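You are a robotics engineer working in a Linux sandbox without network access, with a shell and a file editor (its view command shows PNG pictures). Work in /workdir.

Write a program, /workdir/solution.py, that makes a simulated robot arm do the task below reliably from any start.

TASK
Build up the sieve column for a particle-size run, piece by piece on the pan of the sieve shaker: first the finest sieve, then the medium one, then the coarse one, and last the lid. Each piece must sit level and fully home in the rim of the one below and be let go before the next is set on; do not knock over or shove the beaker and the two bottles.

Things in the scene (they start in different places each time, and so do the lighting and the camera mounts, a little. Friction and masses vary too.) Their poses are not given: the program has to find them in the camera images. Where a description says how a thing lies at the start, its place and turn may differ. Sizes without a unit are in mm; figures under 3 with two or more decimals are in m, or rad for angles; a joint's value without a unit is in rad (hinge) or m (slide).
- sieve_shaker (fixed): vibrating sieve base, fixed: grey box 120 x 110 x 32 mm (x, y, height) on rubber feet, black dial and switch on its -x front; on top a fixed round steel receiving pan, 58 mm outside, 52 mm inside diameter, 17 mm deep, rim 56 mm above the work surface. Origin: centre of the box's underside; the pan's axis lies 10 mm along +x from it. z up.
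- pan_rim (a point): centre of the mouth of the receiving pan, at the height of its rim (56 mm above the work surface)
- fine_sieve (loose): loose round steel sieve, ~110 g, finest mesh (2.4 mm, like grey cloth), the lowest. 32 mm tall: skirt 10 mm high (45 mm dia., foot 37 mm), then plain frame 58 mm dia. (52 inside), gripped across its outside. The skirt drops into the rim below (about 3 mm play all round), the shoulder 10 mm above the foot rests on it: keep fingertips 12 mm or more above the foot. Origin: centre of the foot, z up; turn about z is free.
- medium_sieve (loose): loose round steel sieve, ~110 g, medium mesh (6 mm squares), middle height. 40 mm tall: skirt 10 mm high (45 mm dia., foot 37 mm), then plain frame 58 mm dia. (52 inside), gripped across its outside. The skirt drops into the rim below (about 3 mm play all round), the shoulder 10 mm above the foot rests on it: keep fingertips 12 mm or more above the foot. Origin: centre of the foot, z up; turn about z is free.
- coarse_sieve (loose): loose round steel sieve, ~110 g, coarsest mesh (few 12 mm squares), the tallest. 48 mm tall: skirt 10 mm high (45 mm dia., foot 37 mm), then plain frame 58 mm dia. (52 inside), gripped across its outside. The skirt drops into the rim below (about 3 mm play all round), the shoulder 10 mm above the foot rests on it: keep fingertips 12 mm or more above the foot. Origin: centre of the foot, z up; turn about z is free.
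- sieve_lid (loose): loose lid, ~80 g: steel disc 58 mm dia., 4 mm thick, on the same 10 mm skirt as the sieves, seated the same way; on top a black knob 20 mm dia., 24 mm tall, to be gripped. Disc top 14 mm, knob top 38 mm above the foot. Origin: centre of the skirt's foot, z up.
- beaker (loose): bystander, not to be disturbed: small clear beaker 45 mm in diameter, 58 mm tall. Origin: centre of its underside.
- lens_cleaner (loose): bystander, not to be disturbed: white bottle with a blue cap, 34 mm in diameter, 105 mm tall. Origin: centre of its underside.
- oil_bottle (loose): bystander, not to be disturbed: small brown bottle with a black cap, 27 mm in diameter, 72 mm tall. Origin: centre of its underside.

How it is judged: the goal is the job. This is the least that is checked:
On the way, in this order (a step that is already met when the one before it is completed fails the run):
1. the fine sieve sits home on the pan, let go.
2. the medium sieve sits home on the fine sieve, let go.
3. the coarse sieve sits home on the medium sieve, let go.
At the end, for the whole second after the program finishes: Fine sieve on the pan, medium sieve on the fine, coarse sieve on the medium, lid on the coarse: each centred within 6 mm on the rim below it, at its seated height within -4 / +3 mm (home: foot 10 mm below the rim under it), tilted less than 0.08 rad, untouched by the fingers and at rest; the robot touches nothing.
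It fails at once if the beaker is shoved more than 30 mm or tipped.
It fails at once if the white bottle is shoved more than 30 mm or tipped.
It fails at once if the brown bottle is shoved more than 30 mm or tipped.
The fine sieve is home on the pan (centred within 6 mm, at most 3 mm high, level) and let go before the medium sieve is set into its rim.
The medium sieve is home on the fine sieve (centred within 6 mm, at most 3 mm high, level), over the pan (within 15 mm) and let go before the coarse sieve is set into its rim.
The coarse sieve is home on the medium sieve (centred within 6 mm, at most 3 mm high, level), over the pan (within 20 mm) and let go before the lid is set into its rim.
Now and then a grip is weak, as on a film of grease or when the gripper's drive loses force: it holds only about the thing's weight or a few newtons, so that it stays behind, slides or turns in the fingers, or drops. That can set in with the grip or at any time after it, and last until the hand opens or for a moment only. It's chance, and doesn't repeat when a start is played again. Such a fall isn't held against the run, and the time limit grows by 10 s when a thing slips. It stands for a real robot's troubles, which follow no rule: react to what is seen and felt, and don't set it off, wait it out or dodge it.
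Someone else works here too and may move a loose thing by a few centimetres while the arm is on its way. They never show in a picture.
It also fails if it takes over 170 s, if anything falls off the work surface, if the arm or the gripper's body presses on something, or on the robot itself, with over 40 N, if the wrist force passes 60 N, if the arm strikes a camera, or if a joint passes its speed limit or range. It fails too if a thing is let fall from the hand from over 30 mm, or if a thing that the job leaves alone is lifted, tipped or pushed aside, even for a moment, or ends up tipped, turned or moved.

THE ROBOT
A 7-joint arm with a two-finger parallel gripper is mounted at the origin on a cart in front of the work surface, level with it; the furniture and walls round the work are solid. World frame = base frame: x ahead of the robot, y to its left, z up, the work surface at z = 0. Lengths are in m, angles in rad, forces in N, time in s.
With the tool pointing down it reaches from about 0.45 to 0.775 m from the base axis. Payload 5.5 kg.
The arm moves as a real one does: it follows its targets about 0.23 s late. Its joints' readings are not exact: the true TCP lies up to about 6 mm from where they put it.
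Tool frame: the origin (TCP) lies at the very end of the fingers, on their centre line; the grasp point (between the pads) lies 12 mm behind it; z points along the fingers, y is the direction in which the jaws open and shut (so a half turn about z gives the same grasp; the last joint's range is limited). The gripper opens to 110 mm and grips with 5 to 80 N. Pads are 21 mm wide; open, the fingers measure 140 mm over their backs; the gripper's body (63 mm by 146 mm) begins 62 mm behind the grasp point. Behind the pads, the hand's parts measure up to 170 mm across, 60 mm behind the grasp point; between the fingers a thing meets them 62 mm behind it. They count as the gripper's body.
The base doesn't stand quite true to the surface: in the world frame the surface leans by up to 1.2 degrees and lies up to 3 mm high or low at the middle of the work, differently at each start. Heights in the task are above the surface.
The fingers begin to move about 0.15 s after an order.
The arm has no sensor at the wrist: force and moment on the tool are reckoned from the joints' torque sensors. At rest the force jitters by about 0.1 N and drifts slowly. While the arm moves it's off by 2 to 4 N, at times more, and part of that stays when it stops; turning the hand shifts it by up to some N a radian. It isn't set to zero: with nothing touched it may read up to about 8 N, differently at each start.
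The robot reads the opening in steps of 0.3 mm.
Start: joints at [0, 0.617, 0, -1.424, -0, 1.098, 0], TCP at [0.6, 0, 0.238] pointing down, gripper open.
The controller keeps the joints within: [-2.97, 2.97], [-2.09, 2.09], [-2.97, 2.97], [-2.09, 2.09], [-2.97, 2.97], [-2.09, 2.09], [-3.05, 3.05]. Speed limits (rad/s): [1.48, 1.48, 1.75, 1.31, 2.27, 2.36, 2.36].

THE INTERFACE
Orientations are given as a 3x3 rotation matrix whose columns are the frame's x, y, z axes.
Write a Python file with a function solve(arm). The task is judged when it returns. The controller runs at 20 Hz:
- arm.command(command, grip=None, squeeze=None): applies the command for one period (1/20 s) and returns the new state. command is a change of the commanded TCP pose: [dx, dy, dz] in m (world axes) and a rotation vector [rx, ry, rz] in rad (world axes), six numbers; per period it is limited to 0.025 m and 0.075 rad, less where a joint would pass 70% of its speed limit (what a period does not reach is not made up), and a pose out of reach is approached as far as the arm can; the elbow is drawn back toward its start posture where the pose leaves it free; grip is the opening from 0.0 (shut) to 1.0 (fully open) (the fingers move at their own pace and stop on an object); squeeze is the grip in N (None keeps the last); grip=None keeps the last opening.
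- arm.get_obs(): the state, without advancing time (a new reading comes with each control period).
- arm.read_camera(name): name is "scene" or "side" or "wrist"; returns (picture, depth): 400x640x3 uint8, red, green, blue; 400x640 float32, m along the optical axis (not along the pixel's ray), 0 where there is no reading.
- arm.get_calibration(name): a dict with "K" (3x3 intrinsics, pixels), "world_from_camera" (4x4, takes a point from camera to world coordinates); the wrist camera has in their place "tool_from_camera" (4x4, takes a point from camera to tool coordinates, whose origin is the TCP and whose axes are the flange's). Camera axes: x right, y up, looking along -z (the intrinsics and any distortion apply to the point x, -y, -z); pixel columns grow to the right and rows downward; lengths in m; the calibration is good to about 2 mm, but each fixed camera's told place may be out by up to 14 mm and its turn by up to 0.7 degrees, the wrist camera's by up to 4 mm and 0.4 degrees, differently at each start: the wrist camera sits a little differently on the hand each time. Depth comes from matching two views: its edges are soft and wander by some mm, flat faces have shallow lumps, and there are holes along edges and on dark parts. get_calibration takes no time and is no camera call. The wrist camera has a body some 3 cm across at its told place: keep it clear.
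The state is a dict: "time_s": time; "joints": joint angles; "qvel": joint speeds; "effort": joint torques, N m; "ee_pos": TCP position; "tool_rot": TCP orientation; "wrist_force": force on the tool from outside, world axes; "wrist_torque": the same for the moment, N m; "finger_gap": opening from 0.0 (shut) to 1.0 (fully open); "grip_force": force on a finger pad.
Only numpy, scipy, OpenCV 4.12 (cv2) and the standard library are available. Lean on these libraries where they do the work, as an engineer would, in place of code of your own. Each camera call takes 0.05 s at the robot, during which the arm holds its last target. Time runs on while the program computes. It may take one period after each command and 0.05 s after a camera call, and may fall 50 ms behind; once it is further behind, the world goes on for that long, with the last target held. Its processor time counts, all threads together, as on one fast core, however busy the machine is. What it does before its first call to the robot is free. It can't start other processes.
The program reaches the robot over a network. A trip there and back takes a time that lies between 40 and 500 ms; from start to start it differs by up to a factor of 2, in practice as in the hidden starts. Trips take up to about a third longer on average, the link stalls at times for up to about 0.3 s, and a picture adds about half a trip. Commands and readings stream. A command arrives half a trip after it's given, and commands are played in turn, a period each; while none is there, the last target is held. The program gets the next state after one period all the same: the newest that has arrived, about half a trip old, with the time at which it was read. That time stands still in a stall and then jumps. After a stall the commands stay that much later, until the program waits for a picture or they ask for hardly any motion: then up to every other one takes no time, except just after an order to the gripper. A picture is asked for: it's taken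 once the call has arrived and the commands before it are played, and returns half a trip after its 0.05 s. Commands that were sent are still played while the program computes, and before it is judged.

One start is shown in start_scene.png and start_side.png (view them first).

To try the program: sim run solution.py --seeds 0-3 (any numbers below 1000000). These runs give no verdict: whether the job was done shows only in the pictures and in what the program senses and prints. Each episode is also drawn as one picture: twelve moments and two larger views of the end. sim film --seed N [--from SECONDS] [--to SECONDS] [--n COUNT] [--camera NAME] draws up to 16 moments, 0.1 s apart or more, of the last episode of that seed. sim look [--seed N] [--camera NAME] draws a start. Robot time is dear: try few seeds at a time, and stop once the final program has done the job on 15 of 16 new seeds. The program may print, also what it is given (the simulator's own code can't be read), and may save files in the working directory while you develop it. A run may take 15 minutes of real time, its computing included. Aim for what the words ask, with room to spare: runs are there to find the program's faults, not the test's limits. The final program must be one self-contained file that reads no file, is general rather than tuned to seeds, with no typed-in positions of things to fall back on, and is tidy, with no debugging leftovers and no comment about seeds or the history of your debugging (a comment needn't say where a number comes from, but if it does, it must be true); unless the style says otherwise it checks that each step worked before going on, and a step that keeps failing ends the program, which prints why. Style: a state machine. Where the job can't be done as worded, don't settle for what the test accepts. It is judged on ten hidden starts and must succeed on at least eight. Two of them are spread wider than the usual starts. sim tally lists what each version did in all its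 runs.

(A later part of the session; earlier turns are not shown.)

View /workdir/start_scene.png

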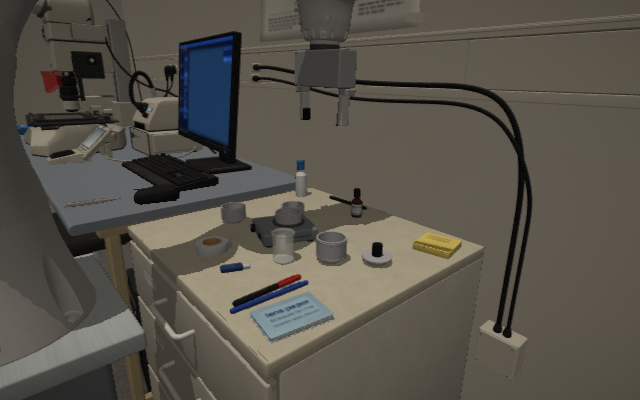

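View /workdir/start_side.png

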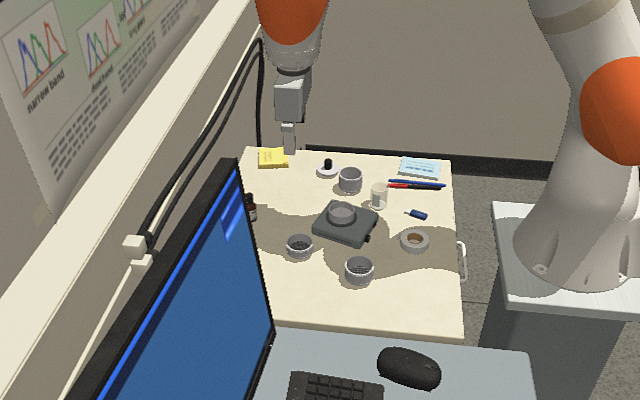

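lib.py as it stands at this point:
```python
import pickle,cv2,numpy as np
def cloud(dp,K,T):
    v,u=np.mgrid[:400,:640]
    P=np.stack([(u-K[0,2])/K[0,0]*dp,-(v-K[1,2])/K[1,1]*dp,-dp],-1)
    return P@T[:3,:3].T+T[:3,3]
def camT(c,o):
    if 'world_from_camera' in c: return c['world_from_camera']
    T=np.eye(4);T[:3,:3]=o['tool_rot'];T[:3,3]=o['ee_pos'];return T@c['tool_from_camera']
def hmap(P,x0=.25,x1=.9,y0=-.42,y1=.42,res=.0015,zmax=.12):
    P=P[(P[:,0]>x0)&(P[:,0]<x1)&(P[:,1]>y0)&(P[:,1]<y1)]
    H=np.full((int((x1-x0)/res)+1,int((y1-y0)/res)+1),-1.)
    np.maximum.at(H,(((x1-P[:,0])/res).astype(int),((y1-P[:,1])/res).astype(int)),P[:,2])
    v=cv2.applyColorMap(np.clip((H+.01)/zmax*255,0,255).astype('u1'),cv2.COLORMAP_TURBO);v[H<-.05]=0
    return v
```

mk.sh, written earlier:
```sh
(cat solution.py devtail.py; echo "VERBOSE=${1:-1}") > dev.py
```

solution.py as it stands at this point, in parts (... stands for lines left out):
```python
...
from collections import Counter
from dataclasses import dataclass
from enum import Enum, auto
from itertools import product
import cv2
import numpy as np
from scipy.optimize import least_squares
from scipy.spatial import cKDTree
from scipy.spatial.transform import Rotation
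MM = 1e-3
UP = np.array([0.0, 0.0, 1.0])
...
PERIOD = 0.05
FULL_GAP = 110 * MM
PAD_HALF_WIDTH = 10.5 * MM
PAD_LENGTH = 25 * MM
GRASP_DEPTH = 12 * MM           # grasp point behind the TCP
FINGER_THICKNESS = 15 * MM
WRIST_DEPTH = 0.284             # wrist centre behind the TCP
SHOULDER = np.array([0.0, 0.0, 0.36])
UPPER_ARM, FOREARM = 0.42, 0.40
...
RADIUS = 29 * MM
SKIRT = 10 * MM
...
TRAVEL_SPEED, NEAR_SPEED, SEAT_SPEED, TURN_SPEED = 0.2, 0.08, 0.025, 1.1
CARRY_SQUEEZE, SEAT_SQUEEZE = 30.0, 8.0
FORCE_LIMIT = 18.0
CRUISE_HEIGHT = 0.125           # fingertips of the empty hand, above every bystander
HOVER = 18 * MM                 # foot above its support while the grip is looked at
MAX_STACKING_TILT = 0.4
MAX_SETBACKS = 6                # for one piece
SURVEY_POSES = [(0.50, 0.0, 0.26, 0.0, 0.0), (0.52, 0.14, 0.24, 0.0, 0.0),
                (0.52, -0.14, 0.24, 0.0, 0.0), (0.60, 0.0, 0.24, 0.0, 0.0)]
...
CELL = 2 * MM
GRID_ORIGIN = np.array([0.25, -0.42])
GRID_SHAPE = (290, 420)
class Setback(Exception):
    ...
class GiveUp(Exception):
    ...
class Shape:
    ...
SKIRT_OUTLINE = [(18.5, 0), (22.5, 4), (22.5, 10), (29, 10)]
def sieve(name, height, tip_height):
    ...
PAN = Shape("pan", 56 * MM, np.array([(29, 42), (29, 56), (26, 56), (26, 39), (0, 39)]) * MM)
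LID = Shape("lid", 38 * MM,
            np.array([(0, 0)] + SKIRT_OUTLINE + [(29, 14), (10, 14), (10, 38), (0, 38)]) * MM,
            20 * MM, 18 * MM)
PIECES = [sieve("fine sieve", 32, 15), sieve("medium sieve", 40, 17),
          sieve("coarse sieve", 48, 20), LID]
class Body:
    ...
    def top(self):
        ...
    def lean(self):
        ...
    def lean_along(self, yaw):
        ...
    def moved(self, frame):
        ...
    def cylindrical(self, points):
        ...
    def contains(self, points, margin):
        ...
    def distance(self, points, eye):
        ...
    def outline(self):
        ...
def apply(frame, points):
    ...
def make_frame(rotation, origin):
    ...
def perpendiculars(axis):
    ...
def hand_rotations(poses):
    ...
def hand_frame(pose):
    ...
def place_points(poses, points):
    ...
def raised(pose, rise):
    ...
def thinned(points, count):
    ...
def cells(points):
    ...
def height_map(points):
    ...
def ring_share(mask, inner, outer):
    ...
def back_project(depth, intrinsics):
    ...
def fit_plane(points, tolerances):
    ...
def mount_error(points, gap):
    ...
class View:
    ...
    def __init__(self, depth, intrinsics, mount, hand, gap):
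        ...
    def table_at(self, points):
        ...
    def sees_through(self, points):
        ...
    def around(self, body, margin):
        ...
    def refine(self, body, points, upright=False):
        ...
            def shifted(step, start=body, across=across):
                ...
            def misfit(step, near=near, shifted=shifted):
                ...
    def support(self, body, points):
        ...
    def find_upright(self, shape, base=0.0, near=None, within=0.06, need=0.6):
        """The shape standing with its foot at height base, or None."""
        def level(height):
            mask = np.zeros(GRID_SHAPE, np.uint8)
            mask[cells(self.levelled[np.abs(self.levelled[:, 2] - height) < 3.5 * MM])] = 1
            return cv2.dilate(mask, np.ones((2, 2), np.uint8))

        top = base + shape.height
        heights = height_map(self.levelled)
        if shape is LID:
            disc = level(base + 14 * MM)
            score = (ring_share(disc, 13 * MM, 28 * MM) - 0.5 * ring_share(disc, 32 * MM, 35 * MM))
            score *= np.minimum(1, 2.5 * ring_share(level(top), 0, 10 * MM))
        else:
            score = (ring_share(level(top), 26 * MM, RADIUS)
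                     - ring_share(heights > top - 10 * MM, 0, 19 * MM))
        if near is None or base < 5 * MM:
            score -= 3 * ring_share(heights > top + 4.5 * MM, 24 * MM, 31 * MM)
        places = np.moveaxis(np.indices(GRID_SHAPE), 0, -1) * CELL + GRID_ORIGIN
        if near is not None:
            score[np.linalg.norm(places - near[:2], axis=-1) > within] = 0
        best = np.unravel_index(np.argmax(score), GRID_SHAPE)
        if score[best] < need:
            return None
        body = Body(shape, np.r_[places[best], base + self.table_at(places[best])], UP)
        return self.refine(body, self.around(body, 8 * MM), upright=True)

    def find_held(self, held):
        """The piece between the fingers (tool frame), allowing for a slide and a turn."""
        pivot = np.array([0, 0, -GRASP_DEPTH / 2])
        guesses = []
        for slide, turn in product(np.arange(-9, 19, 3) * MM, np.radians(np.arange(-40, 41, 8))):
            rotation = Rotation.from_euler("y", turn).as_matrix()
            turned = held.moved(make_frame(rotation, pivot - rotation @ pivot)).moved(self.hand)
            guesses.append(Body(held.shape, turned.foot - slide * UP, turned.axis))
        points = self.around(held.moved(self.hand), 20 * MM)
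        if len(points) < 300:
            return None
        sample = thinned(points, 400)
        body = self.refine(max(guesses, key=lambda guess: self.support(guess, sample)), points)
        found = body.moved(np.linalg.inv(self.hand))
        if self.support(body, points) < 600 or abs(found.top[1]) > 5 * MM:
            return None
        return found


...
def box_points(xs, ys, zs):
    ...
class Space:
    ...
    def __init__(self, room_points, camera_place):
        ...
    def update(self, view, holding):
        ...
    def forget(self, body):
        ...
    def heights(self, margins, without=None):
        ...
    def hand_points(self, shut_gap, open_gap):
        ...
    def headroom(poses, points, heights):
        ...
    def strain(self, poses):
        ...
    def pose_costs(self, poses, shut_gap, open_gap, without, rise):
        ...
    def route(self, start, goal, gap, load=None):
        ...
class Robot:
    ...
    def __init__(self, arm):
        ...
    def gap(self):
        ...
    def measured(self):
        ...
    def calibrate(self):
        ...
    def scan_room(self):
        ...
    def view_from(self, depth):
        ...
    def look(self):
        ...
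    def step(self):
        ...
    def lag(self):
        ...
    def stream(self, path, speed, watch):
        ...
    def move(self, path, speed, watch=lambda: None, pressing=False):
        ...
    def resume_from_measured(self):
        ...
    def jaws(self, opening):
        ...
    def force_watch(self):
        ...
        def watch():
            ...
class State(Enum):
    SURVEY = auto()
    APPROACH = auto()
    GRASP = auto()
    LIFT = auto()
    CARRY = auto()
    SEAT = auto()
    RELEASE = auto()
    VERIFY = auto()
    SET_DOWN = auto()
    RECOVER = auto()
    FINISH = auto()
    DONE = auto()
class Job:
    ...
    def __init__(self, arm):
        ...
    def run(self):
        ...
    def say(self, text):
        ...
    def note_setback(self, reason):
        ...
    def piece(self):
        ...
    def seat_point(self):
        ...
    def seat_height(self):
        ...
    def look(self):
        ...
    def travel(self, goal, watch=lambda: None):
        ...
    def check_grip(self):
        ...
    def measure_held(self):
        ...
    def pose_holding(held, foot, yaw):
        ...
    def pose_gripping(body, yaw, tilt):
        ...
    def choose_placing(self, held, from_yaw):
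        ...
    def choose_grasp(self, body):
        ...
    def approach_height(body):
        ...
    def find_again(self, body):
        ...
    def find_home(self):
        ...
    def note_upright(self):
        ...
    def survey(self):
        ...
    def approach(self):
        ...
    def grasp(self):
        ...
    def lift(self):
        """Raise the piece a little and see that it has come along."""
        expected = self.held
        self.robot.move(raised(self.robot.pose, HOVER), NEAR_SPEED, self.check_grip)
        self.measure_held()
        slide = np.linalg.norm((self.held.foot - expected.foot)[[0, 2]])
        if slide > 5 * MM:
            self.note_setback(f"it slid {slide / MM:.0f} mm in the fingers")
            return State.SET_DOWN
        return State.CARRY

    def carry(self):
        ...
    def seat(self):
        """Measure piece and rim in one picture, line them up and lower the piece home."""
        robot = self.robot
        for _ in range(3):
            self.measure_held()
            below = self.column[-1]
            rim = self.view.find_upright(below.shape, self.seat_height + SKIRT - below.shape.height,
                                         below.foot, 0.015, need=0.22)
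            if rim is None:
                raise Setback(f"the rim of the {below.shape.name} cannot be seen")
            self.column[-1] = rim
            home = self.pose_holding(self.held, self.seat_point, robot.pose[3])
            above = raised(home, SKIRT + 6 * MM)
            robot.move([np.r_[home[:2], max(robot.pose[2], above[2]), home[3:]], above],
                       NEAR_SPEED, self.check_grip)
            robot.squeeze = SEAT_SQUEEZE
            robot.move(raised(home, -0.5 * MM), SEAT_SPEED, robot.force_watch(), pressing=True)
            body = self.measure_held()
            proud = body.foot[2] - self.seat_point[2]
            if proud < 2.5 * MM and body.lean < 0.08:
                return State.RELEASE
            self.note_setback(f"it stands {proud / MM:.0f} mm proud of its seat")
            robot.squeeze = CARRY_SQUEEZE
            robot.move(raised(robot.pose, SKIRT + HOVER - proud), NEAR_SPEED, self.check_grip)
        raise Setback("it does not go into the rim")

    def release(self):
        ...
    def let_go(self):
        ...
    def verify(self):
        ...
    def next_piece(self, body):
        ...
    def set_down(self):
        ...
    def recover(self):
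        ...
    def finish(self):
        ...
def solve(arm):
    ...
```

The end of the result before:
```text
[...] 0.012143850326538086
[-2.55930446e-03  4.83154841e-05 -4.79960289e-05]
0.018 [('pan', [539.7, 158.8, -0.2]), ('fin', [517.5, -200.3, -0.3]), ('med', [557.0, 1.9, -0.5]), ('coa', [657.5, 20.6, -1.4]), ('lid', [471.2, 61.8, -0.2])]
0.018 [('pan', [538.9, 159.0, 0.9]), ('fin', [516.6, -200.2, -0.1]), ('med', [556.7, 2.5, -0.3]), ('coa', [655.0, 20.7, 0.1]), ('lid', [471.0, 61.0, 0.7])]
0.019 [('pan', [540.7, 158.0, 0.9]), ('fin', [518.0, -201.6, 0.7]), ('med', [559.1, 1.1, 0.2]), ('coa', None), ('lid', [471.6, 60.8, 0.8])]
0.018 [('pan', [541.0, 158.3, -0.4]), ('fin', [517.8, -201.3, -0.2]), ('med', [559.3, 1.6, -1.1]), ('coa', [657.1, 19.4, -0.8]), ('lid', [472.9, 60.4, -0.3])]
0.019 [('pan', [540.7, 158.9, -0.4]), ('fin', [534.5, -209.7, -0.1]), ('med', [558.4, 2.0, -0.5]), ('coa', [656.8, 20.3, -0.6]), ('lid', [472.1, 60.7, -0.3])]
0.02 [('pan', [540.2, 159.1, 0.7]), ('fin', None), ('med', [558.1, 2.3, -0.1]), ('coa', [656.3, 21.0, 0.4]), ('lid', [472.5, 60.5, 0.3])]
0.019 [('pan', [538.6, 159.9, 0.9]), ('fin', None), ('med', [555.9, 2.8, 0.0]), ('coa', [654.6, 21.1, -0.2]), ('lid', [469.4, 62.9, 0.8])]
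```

```bash
cd /workdir; sh mk.sh 1; sim run dev.py --seeds 0-1
```

```text
seed 0: ran (16.18 s, 1.12 s of it while the program computed)
  peaks (forces smoothed over 0.04 s; joint_speed as a share of its limit): {'wrist_N': 2.1, 'joint_speed': 0.44}
  printed:
    tag 92951
    mount [-1.5  1.   1.8]
      0.0 SURVEY [0.601 0.004 0.237 0.    0.   ] 
      2.9 APPROACH [0.5  0.   0.26 0.   0.  ] 
      7.5 GRASP [0.426 0.166 0.044 0.    0.   ] 
      9.4 LIFT [0.425 0.165 0.015 0.    0.   ] (array([ 0.,  0., 15.]), array([ 0.,  0., -1.]))
      10.8 CARRY [0.425 0.165 0.033 0.    0.   ] (array([ 0. ,  0.2, 14.7]), array([ 0.001, -0.005, -1.   ]))
      13.9 SEAT [ 0.568 -0.126  0.089  0.    -0.001] (array([ 0. ,  0.2, 14.7]), array([ 0.001, -0.005, -1.   ]))
    [ 14.2 s] fine sieve: SEAT: the rim of the pan cannot be seen
      14.2 RECOVER [ 0.568 -0.126  0.089  0.    -0.001] (array([ 0.2,  0.3, 14.8]), array([-0.   , -0.005, -1.   ]))
    Giving up: still holding
seed 1: ran (14.18 s, 1.1 s of it while the program computed)
  peaks (forces smoothed over 0.04 s; joint_speed as a share of its limit): {'wrist_N': 2.13, 'joint_speed': 0.42}
  printed:
    tag 41639
    mount [-1.  -3.   1.2]
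      0.0 SURVEY [0.597 0.    0.242 0.    0.   ] 
      2.5 APPROACH [0.5  0.   0.26 0.   0.  ] 
      7.3 GRASP [0.525 0.221 0.044 1.047 0.   ] 
      9.1 LIFT [0.526 0.221 0.015 1.047 0.   ] (array([ 0.,  0., 15.]), array([ 0.,  0., -1.]))
      10.3 CARRY [0.526 0.221 0.033 1.047 0.   ] (array([ 0.2,  0.2, 14.8]), array([ 0.004, -0.003, -1.   ]))
      12.0 SEAT [ 0.439  0.136  0.089  1.047 -0.004] (array([ 0.2,  0.2, 14.8]), array([ 0.004, -0.003, -1.   ]))
    [ 12.3 s] fine sieve: SEAT: the rim of the pan cannot be seen
      12.3 RECOVER [ 0.439  0.136  0.089  1.047 -0.004] (array([ 0.1,  0.1, 14.7]), array([ 0.006,  0.001, -1.   ]))
    Giving up: still holding
seed 0 drawn, picture: /workdir/pics/film_7_0.png
seed 1 drawn, picture: /workdir/pics/film_7_1.png
2 run
```

```bash
cd /workdir; cat > show.py <<'E'
from lib import *
import solution as S, sys
def load(tag):
    D=pickle.load(open(f'rec/{tag}.pkl','rb'))
    D['w']=[s for s in D['shots'] if s['name']=='wrist']; return D
def view(D,s):
    o=s['obs'];return S.View(s['dp'],s['cal']['K'],D['mount'],np.linalg.inv(D['table'])@S.make_frame(o['tool_rot'],o['ee_pos']),o['finger_gap']*.11)
def tile(D,s):
    v=view(D,s);dp=s['dp'];P=cloud(dp,s['cal']['K'],v.camera)
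    c=cv2.applyColorMap(np.clip((P[...,2]+.01)/.17*255,0,255).astype('u1'),cv2.COLORMAP_TURBO); c[dp==0]=0
    tr=S.back_project(dp,s['cal']['K'])[1];c[~tr]//=3
    I=np.hstack([np.clip(s['im'][...,::-1]*1.6,0,255).astype('u1'),c]);cv2.putText(I,'%s %.1f'%(s['state'],s['obs']['time_s']),(5,390),0,.6,(255,255,255));return I
if __name__=='__main__':
    T=[]
    for a in sys.argv[1:]:
        tag,idx=a.split(':');D=load(tag)
        print([(i,s['state'],round(s['obs']['time_s'],1)) for i,s in enumerate(D['w'])])
        T+=[tile(D,D['w'][int(i)]) for i in idx.split(',')]
    cv2.imwrite('v.png',np.vstack(T))
E
python3 show.py 92951:-3,-1 41639:-1
```

View /workdir/v.png

```text
[(0, None, 0.2), (1, 'SURVEY', 2.9), (2, 'APPROACH', 5.6), (3, 'APPROACH', 7.5), (4, 'LIFT', 10.8), (5, 'SEAT', 14.2)]
[(0, None, 0.1), (1, 'SURVEY', 2.5), (2, 'APPROACH', 5.6), (3, 'APPROACH', 7.3), (4, 'LIFT', 10.3), (5, 'SEAT', 12.3)]
```

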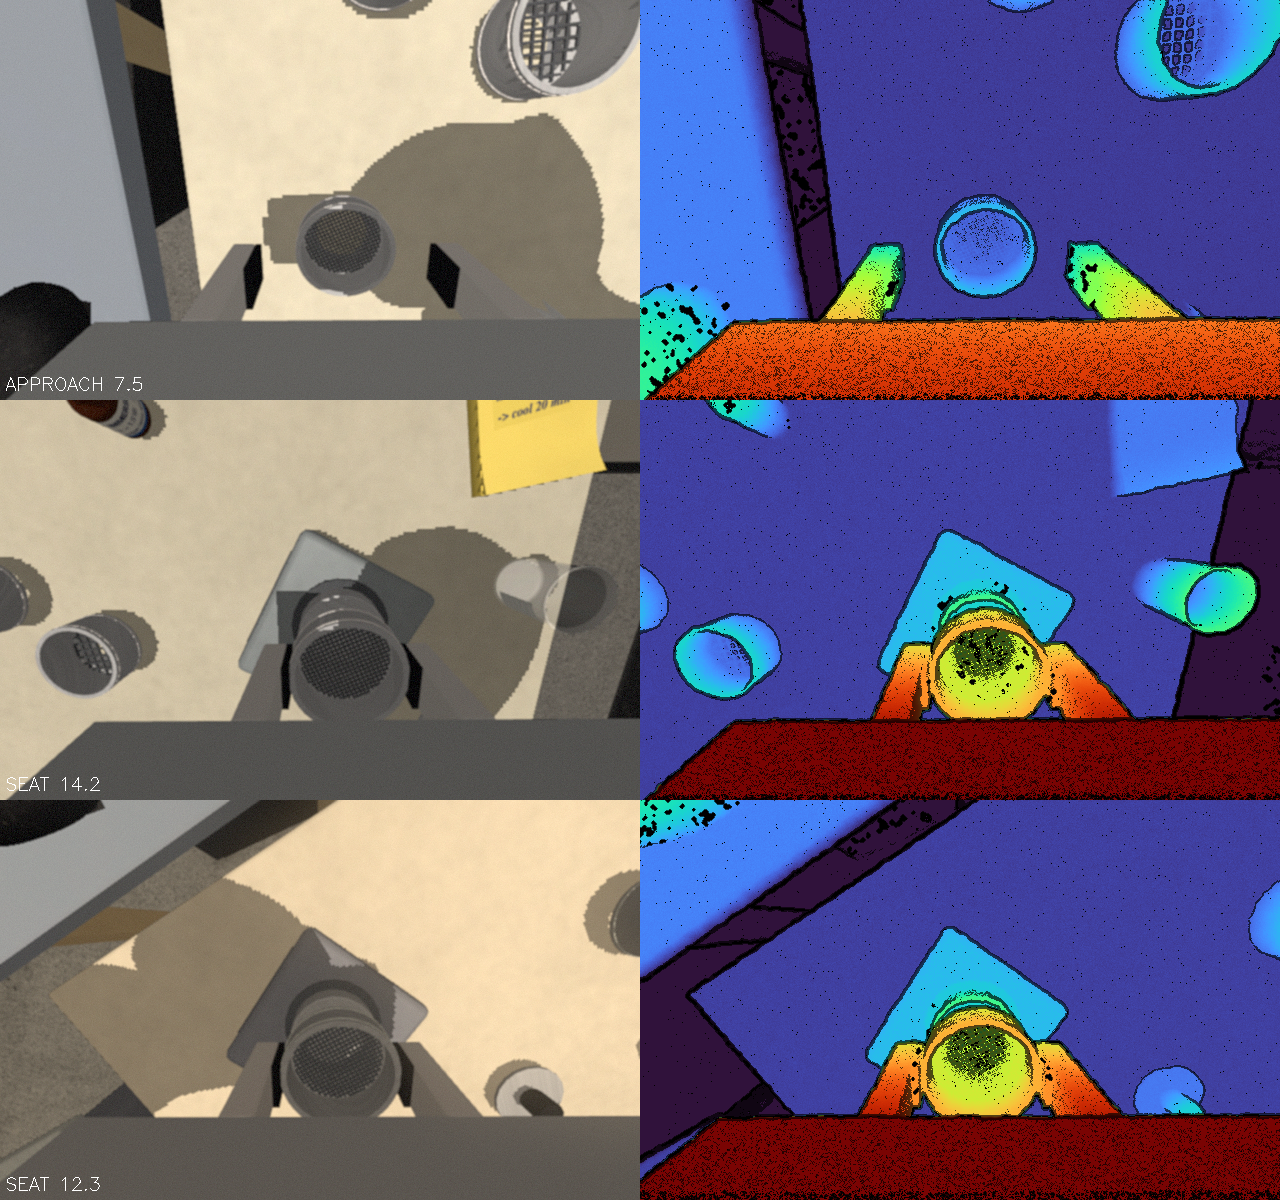

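```bash
cd /workdir; python3 - <<'E'
s=open('solution.py').read()
s=s.replace('''        if near is None or base < 5 * MM:
            score -= 3 *''','''        score -= 3 *''')
s=s.replace('''    def find_held(self''','''    def find_rim(self, body, over):
        """A standing body from the arc of it that shows under the piece held over it."""
        points = self.around(body, 6 * MM)
        points = points[~over.contains(points, 1.5 * MM)]
        found = self.refine(body, points, upright=True)
        good = self.support(found, points) > 80 and np.linalg.norm(found.foot - body.foot) < 8 * MM
        return found if good else None

    def find_held(self''')
s=s.replace('''            self.measure_held()
            below = self.column[-1]
            rim = self.view.find_upright(below.shape, self.seat_height + SKIRT - below.shape.height,
                                         below.foot, 0.015, need=0.22)
''','''            body, below = self.measure_held(), self.column[-1]
            rim = self.view.find_rim(below, body)
''')
open('solution.py','w').write(s)
E
cat > t4.py <<'E'
from show import *
for tag in ('92951','41639'):
    D=load(tag)
    for s in D['w']:
        v=view(D,s);b=v.find_upright(S.PAN)
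        if b: pan=b;print(s['state'],(b.foot*1e3).round(1),v.support(b,v.around(b,.006)))
    h=v.find_held(S.Body(S.PIECES[0],*s['held'][1:])).moved(v.hand)
    print('held',v.support(h,v.around(h,.006)))
    for d in [(0,0,0),(.003,0,0),(-.003,0,0),(0,.003,0),(0,-.003,0),(0,0,.002),(0,0,-.002)]:
        b=v.find_rim(S.Body(S.PAN,pan.foot+d,S.UP),h);print(b and ((b.foot*1e3).round(1),v.support(b,v.around(b,.006))))
E
python3 t4.py
```

```text
None [ 5.682e+02 -1.252e+02 -1.000e-01] 1381.848610481567
SURVEY [ 5.682e+02 -1.255e+02  5.000e-01] 1436.9657432010172
held 4935.351848579399
(array([ 567.6, -126.4,    1.1]), np.float64(566.7147852139452))
(array([ 567.8, -126.5,    1. ]), np.float64(563.9303922621318))
(array([ 567.6, -126.4,    1.1]), np.float64(566.7439851603327))
(array([ 567.6, -126.3,    1.1]), np.float64(566.5338585562497))
(array([ 567.6, -126.5,    1.1]), np.float64(566.73326393051))
(array([ 567.6, -126.4,    1.1]), np.float64(566.7358280112626))
(array([ 567.6, -126.4,    1.1]), np.float64(566.6053810043339))
SURVEY [439.1 136.1   0.5] 1007.5991980770023
held 4872.152640859919
(array([438.4, 134.4,   1. ]), np.float64(436.9317021849652))
(array([448.4, 136.5,  -2. ]), np.float64(473.6421855058844))
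(array([438.2, 134.6,   1. ]), np.float64(436.13655831876315))
None
(array([438.5, 134.4,   1. ]), np.float64(436.9498365070233))
(array([438.5, 134.4,   1. ]), np.float64(436.9576507612377))
None
```

```bash
cd /workdir; python3 - <<'E'
s=open('solution.py').read()
s=s.replace('''        points = points[~over.contains(points, 1.5 * MM)]
''','''        points = points[~over.contains(points, 1.5 * MM) & (points[:, 2] > body.top[2] - 12 * MM)]
''')
open('solution.py','w').write(s)
E
python3 t4.py;  sh mk.sh 1; sim run dev.py --seeds 0-1
```

```text
None [ 5.682e+02 -1.252e+02 -1.000e-01] 1381.848610481567
SURVEY [ 5.682e+02 -1.255e+02  5.000e-01] 1436.9657432010172
held 4935.351848579399
(array([ 567.6, -126.4,    1. ]), np.float64(565.6126837667779))
(array([ 567.6, -126.4,    1. ]), np.float64(565.6143960624041))
(array([ 567.6, -126.4,    1. ]), np.float64(565.6895125280635))
(array([ 567.6, -126.4,    1. ]), np.float64(565.6126179277559))
(array([ 567.6, -126.4,    1. ]), np.float64(565.6143620730413))
(array([ 567.6, -126.4,    1. ]), np.float64(565.6560014277054))
(array([ 567.6, -126.4,    1. ]), np.float64(565.3776545367213))
SURVEY [439.1 136.1   0.5] 1007.5991980770023
held 4872.152640859919
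(array([438.5, 134.3,   1. ]), np.float64(436.4145649478323))
(array([438.5, 134.3,   1. ]), np.float64(436.4262779669184))
(array([438.5, 134.3,   1. ]), np.float64(436.42548569776704))
(array([438.5, 134.3,   1. ]), np.float64(436.425909014058))
(array([438.6, 134.3,   1. ]), np.float64(436.3518380658241))
(array([438.6, 134.3,   1. ]), np.float64(436.09650581686924))
(array([438.5, 134.4,   0.9]), np.float64(436.55167509800793))
seed 0: ran (51.37 s, 2.62 s of it while the program computed)
  peaks (forces smoothed over 0.04 s; joint_speed as a share of its limit): {'wrist_N': 18.7, 'joint_speed': 0.41}
  printed:
    tag 92951
    mount [-1.5  1.   1.8]
      0.0 SURVEY [0.601 0.004 0.237 0.    0.   ] 
      2.9 APPROACH [0.5  0.   0.26 0.   0.  ] 
      7.5 GRASP [0.426 0.166 0.044 0.    0.   ] 
      9.4 LIFT [0.425 0.165 0.015 0.    0.   ] (array([ 0.,  0., 15.]), array([ 0.,  0., -1.]))
      10.8 CARRY [0.425 0.165 0.033 0.    0.   ] (array([-0. ,  0.2, 14.7]), array([ 0.002, -0.002, -1.   ]))
      13.7 SEAT [ 0.568 -0.126  0.089  0.    -0.002] (array([-0. ,  0.2, 14.7]), array([ 0.002, -0.002, -1.   ]))
      16.7 RELEASE [ 0.568 -0.126  0.061  0.    -0.004] (array([ 0. ,  0.1, 14.7]), array([ 0.005,  0.002, -1.   ]))
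      18.5 VERIFY [ 0.568 -0.126  0.104  0.    -0.004] 
    [ 18.8 s] fine sieve on the column: 0.4 mm off centre, +0.1 mm high, leaning 0.002 rad
      18.8 APPROACH [ 0.568 -0.126  0.104  0.    -0.004] 
      23.6 GRASP [0.54  0.067 0.052 0.524 0.   ] 
      26.0 LIFT [0.54  0.066 0.017 0.524 0.   ] (array([-0.,  0., 17.]), array([ 0.,  0., -1.]))
      27.7 CARRY [0.54  0.066 0.035 0.524 0.   ] (array([-0.1,  0.2, 17. ]), array([ 0.006, -0.002, -1.   ]))
      30.1 SEAT [ 0.568 -0.126  0.114  0.524 -0.006] (array([-0.1,  0.2, 17. ]), array([ 0.006, -0.002, -1.   ]))
      33.4 RELEASE [ 0.568 -0.127  0.085  0.524 -0.005] (array([-0.1,  0.2, 16.8]), array([ 0.007,  0.002, -1.   ]))
      35.2 VERIFY [ 0.568 -0.127  0.134  0.524 -0.005] 
    [ 35.5 s] medium sieve on the column: 0.5 mm off centre, +0.1 mm high, leaning 0.006 rad
      35.5 APPROACH [ 0.568 -0.127  0.134  0.524 -0.005] 
      40.3 GRASP [0.583 0.15  0.059 0.524 0.   ] 
      42.4 LIFT [0.583 0.149 0.019 0.524 0.   ] (array([-0.,  0., 20.]), array([ 0.,  0., -1.]))
      43.8 CARRY [0.583 0.149 0.037 0.524 0.   ] (array([ 0.1,  0.1, 19.8]), array([ 0.002, -0.   , -1.   ]))
      46.8 SEAT [ 0.569 -0.127  0.147 -0.262 -0.002] (array([ 0.1,  0.1, 19.8]), array([ 0.002, -0.   , -1.   ]))
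    [ 49.5 s] coarse sieve: SEAT: the hand ran into something
      49.5 RECOVER [ 0.569 -0.127  0.118 -0.262 -0.004] (array([ 0.1,  0.2, 19.8]), array([ 0.004, -0.001, -1.   ]))
    Giving up: still holding
seed 1: ran (44.93 s, 2.57 s of it while the program computed)
  peaks (forces smoothed over 0.04 s; joint_speed as a share of its limit): {'wrist_N': 19.79, 'joint_speed': 0.48}
  printed:
    tag 41639
    mount [-1.  -3.   1.2]
      0.0 SURVEY [0.597 0.    0.242 0.    0.   ] 
      2.5 APPROACH [0.5  0.   0.26 0.   0.  ] 
      7.2 GRASP [0.526 0.221 0.044 1.047 0.   ] 
      8.9 LIFT [0.526 0.221 0.015 1.047 0.   ] (array([ 0.,  0., 15.]), array([ 0.,  0., -1.]))
      10.2 CARRY [0.526 0.221 0.033 1.047 0.   ] (array([ 0.2,  0.2, 14.8]), array([ 0.005,  0.   , -1.   ]))
      11.9 SEAT [ 0.439  0.136  0.089  1.047 -0.005] (array([ 0.2,  0.2, 14.8]), array([ 0.005,  0.   , -1.   ]))
      14.6 RELEASE [ 0.439  0.135  0.061  1.047 -0.004] (array([ 0.1,  0.2, 14.5]), array([ 0.009, -0.002, -1.   ]))
      16.3 VERIFY [ 0.439  0.135  0.104  1.047 -0.004] 
    [ 16.6 s] fine sieve on the column: 0.4 mm off centre, +0.1 mm high, leaning 0.000 rad
      16.6 APPROACH [ 0.439  0.135  0.104  1.047 -0.004] 
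      21.3 GRASP [ 0.537 -0.177  0.053  1.047  0.   ] 
      23.2 LIFT [ 0.537 -0.177  0.018  1.047  0.   ] (array([ 0.,  0., 17.]), array([ 0.,  0., -1.]))
      24.4 CARRY [ 0.537 -0.177  0.036  1.047  0.   ] (array([-0. ,  0.1, 16.7]), array([ 0.005,  0.005, -1.   ]))
      27.3 SEAT [ 0.439  0.135  0.114  1.047 -0.005] (array([-0. ,  0.1, 16.7]), array([ 0.005,  0.005, -1.   ]))
      30.0 RELEASE [ 0.439  0.134  0.085  1.047 -0.007] (array([-0.2, -0. , 16.6]), array([ 0.011,  0.003, -1.   ]))
      31.6 VERIFY [ 0.439  0.134  0.134  1.047 -0.007] 
    [ 31.9 s] medium sieve on the column: 0.6 mm off centre, -0.1 mm high, leaning 0.008 rad
      31.9 APPROACH [ 0.439  0.134  0.134  1.047 -0.007] 
      36.7 GRASP [ 0.681  0.084  0.059 -1.047  0.209] 
      38.6 LIFT [ 0.68   0.084  0.021 -1.047  0.209] (array([ 7. ,  0. , 20.9]), array([-0.208, -0.   , -0.978]))
      39.9 CARRY [ 0.68   0.084  0.039 -1.047  0.209] (array([ 7. ,  0. , 20.9]), array([-0.195, -0.001, -0.981]))
      42.8 SEAT [ 0.441  0.132  0.149 -1.047  0.196] (array([ 7. ,  0. , 20.9]), array([-0.195, -0.001, -0.981]))
    [ 43.0 s] coarse sieve: SEAT: the rim of the medium sieve cannot be seen
      43.0 RECOVER [ 0.441  0.132  0.149 -1.047  0.196] (array([ 6.9, -0. , 20.7]), array([-0.197, -0.001, -0.98 ]))
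    Giving up: still holding
seed 0 drawn, picture: /workdir/pics/film_9_0.png
seed 1 drawn, picture: /workdir/pics/film_9_1.png
2 run
```

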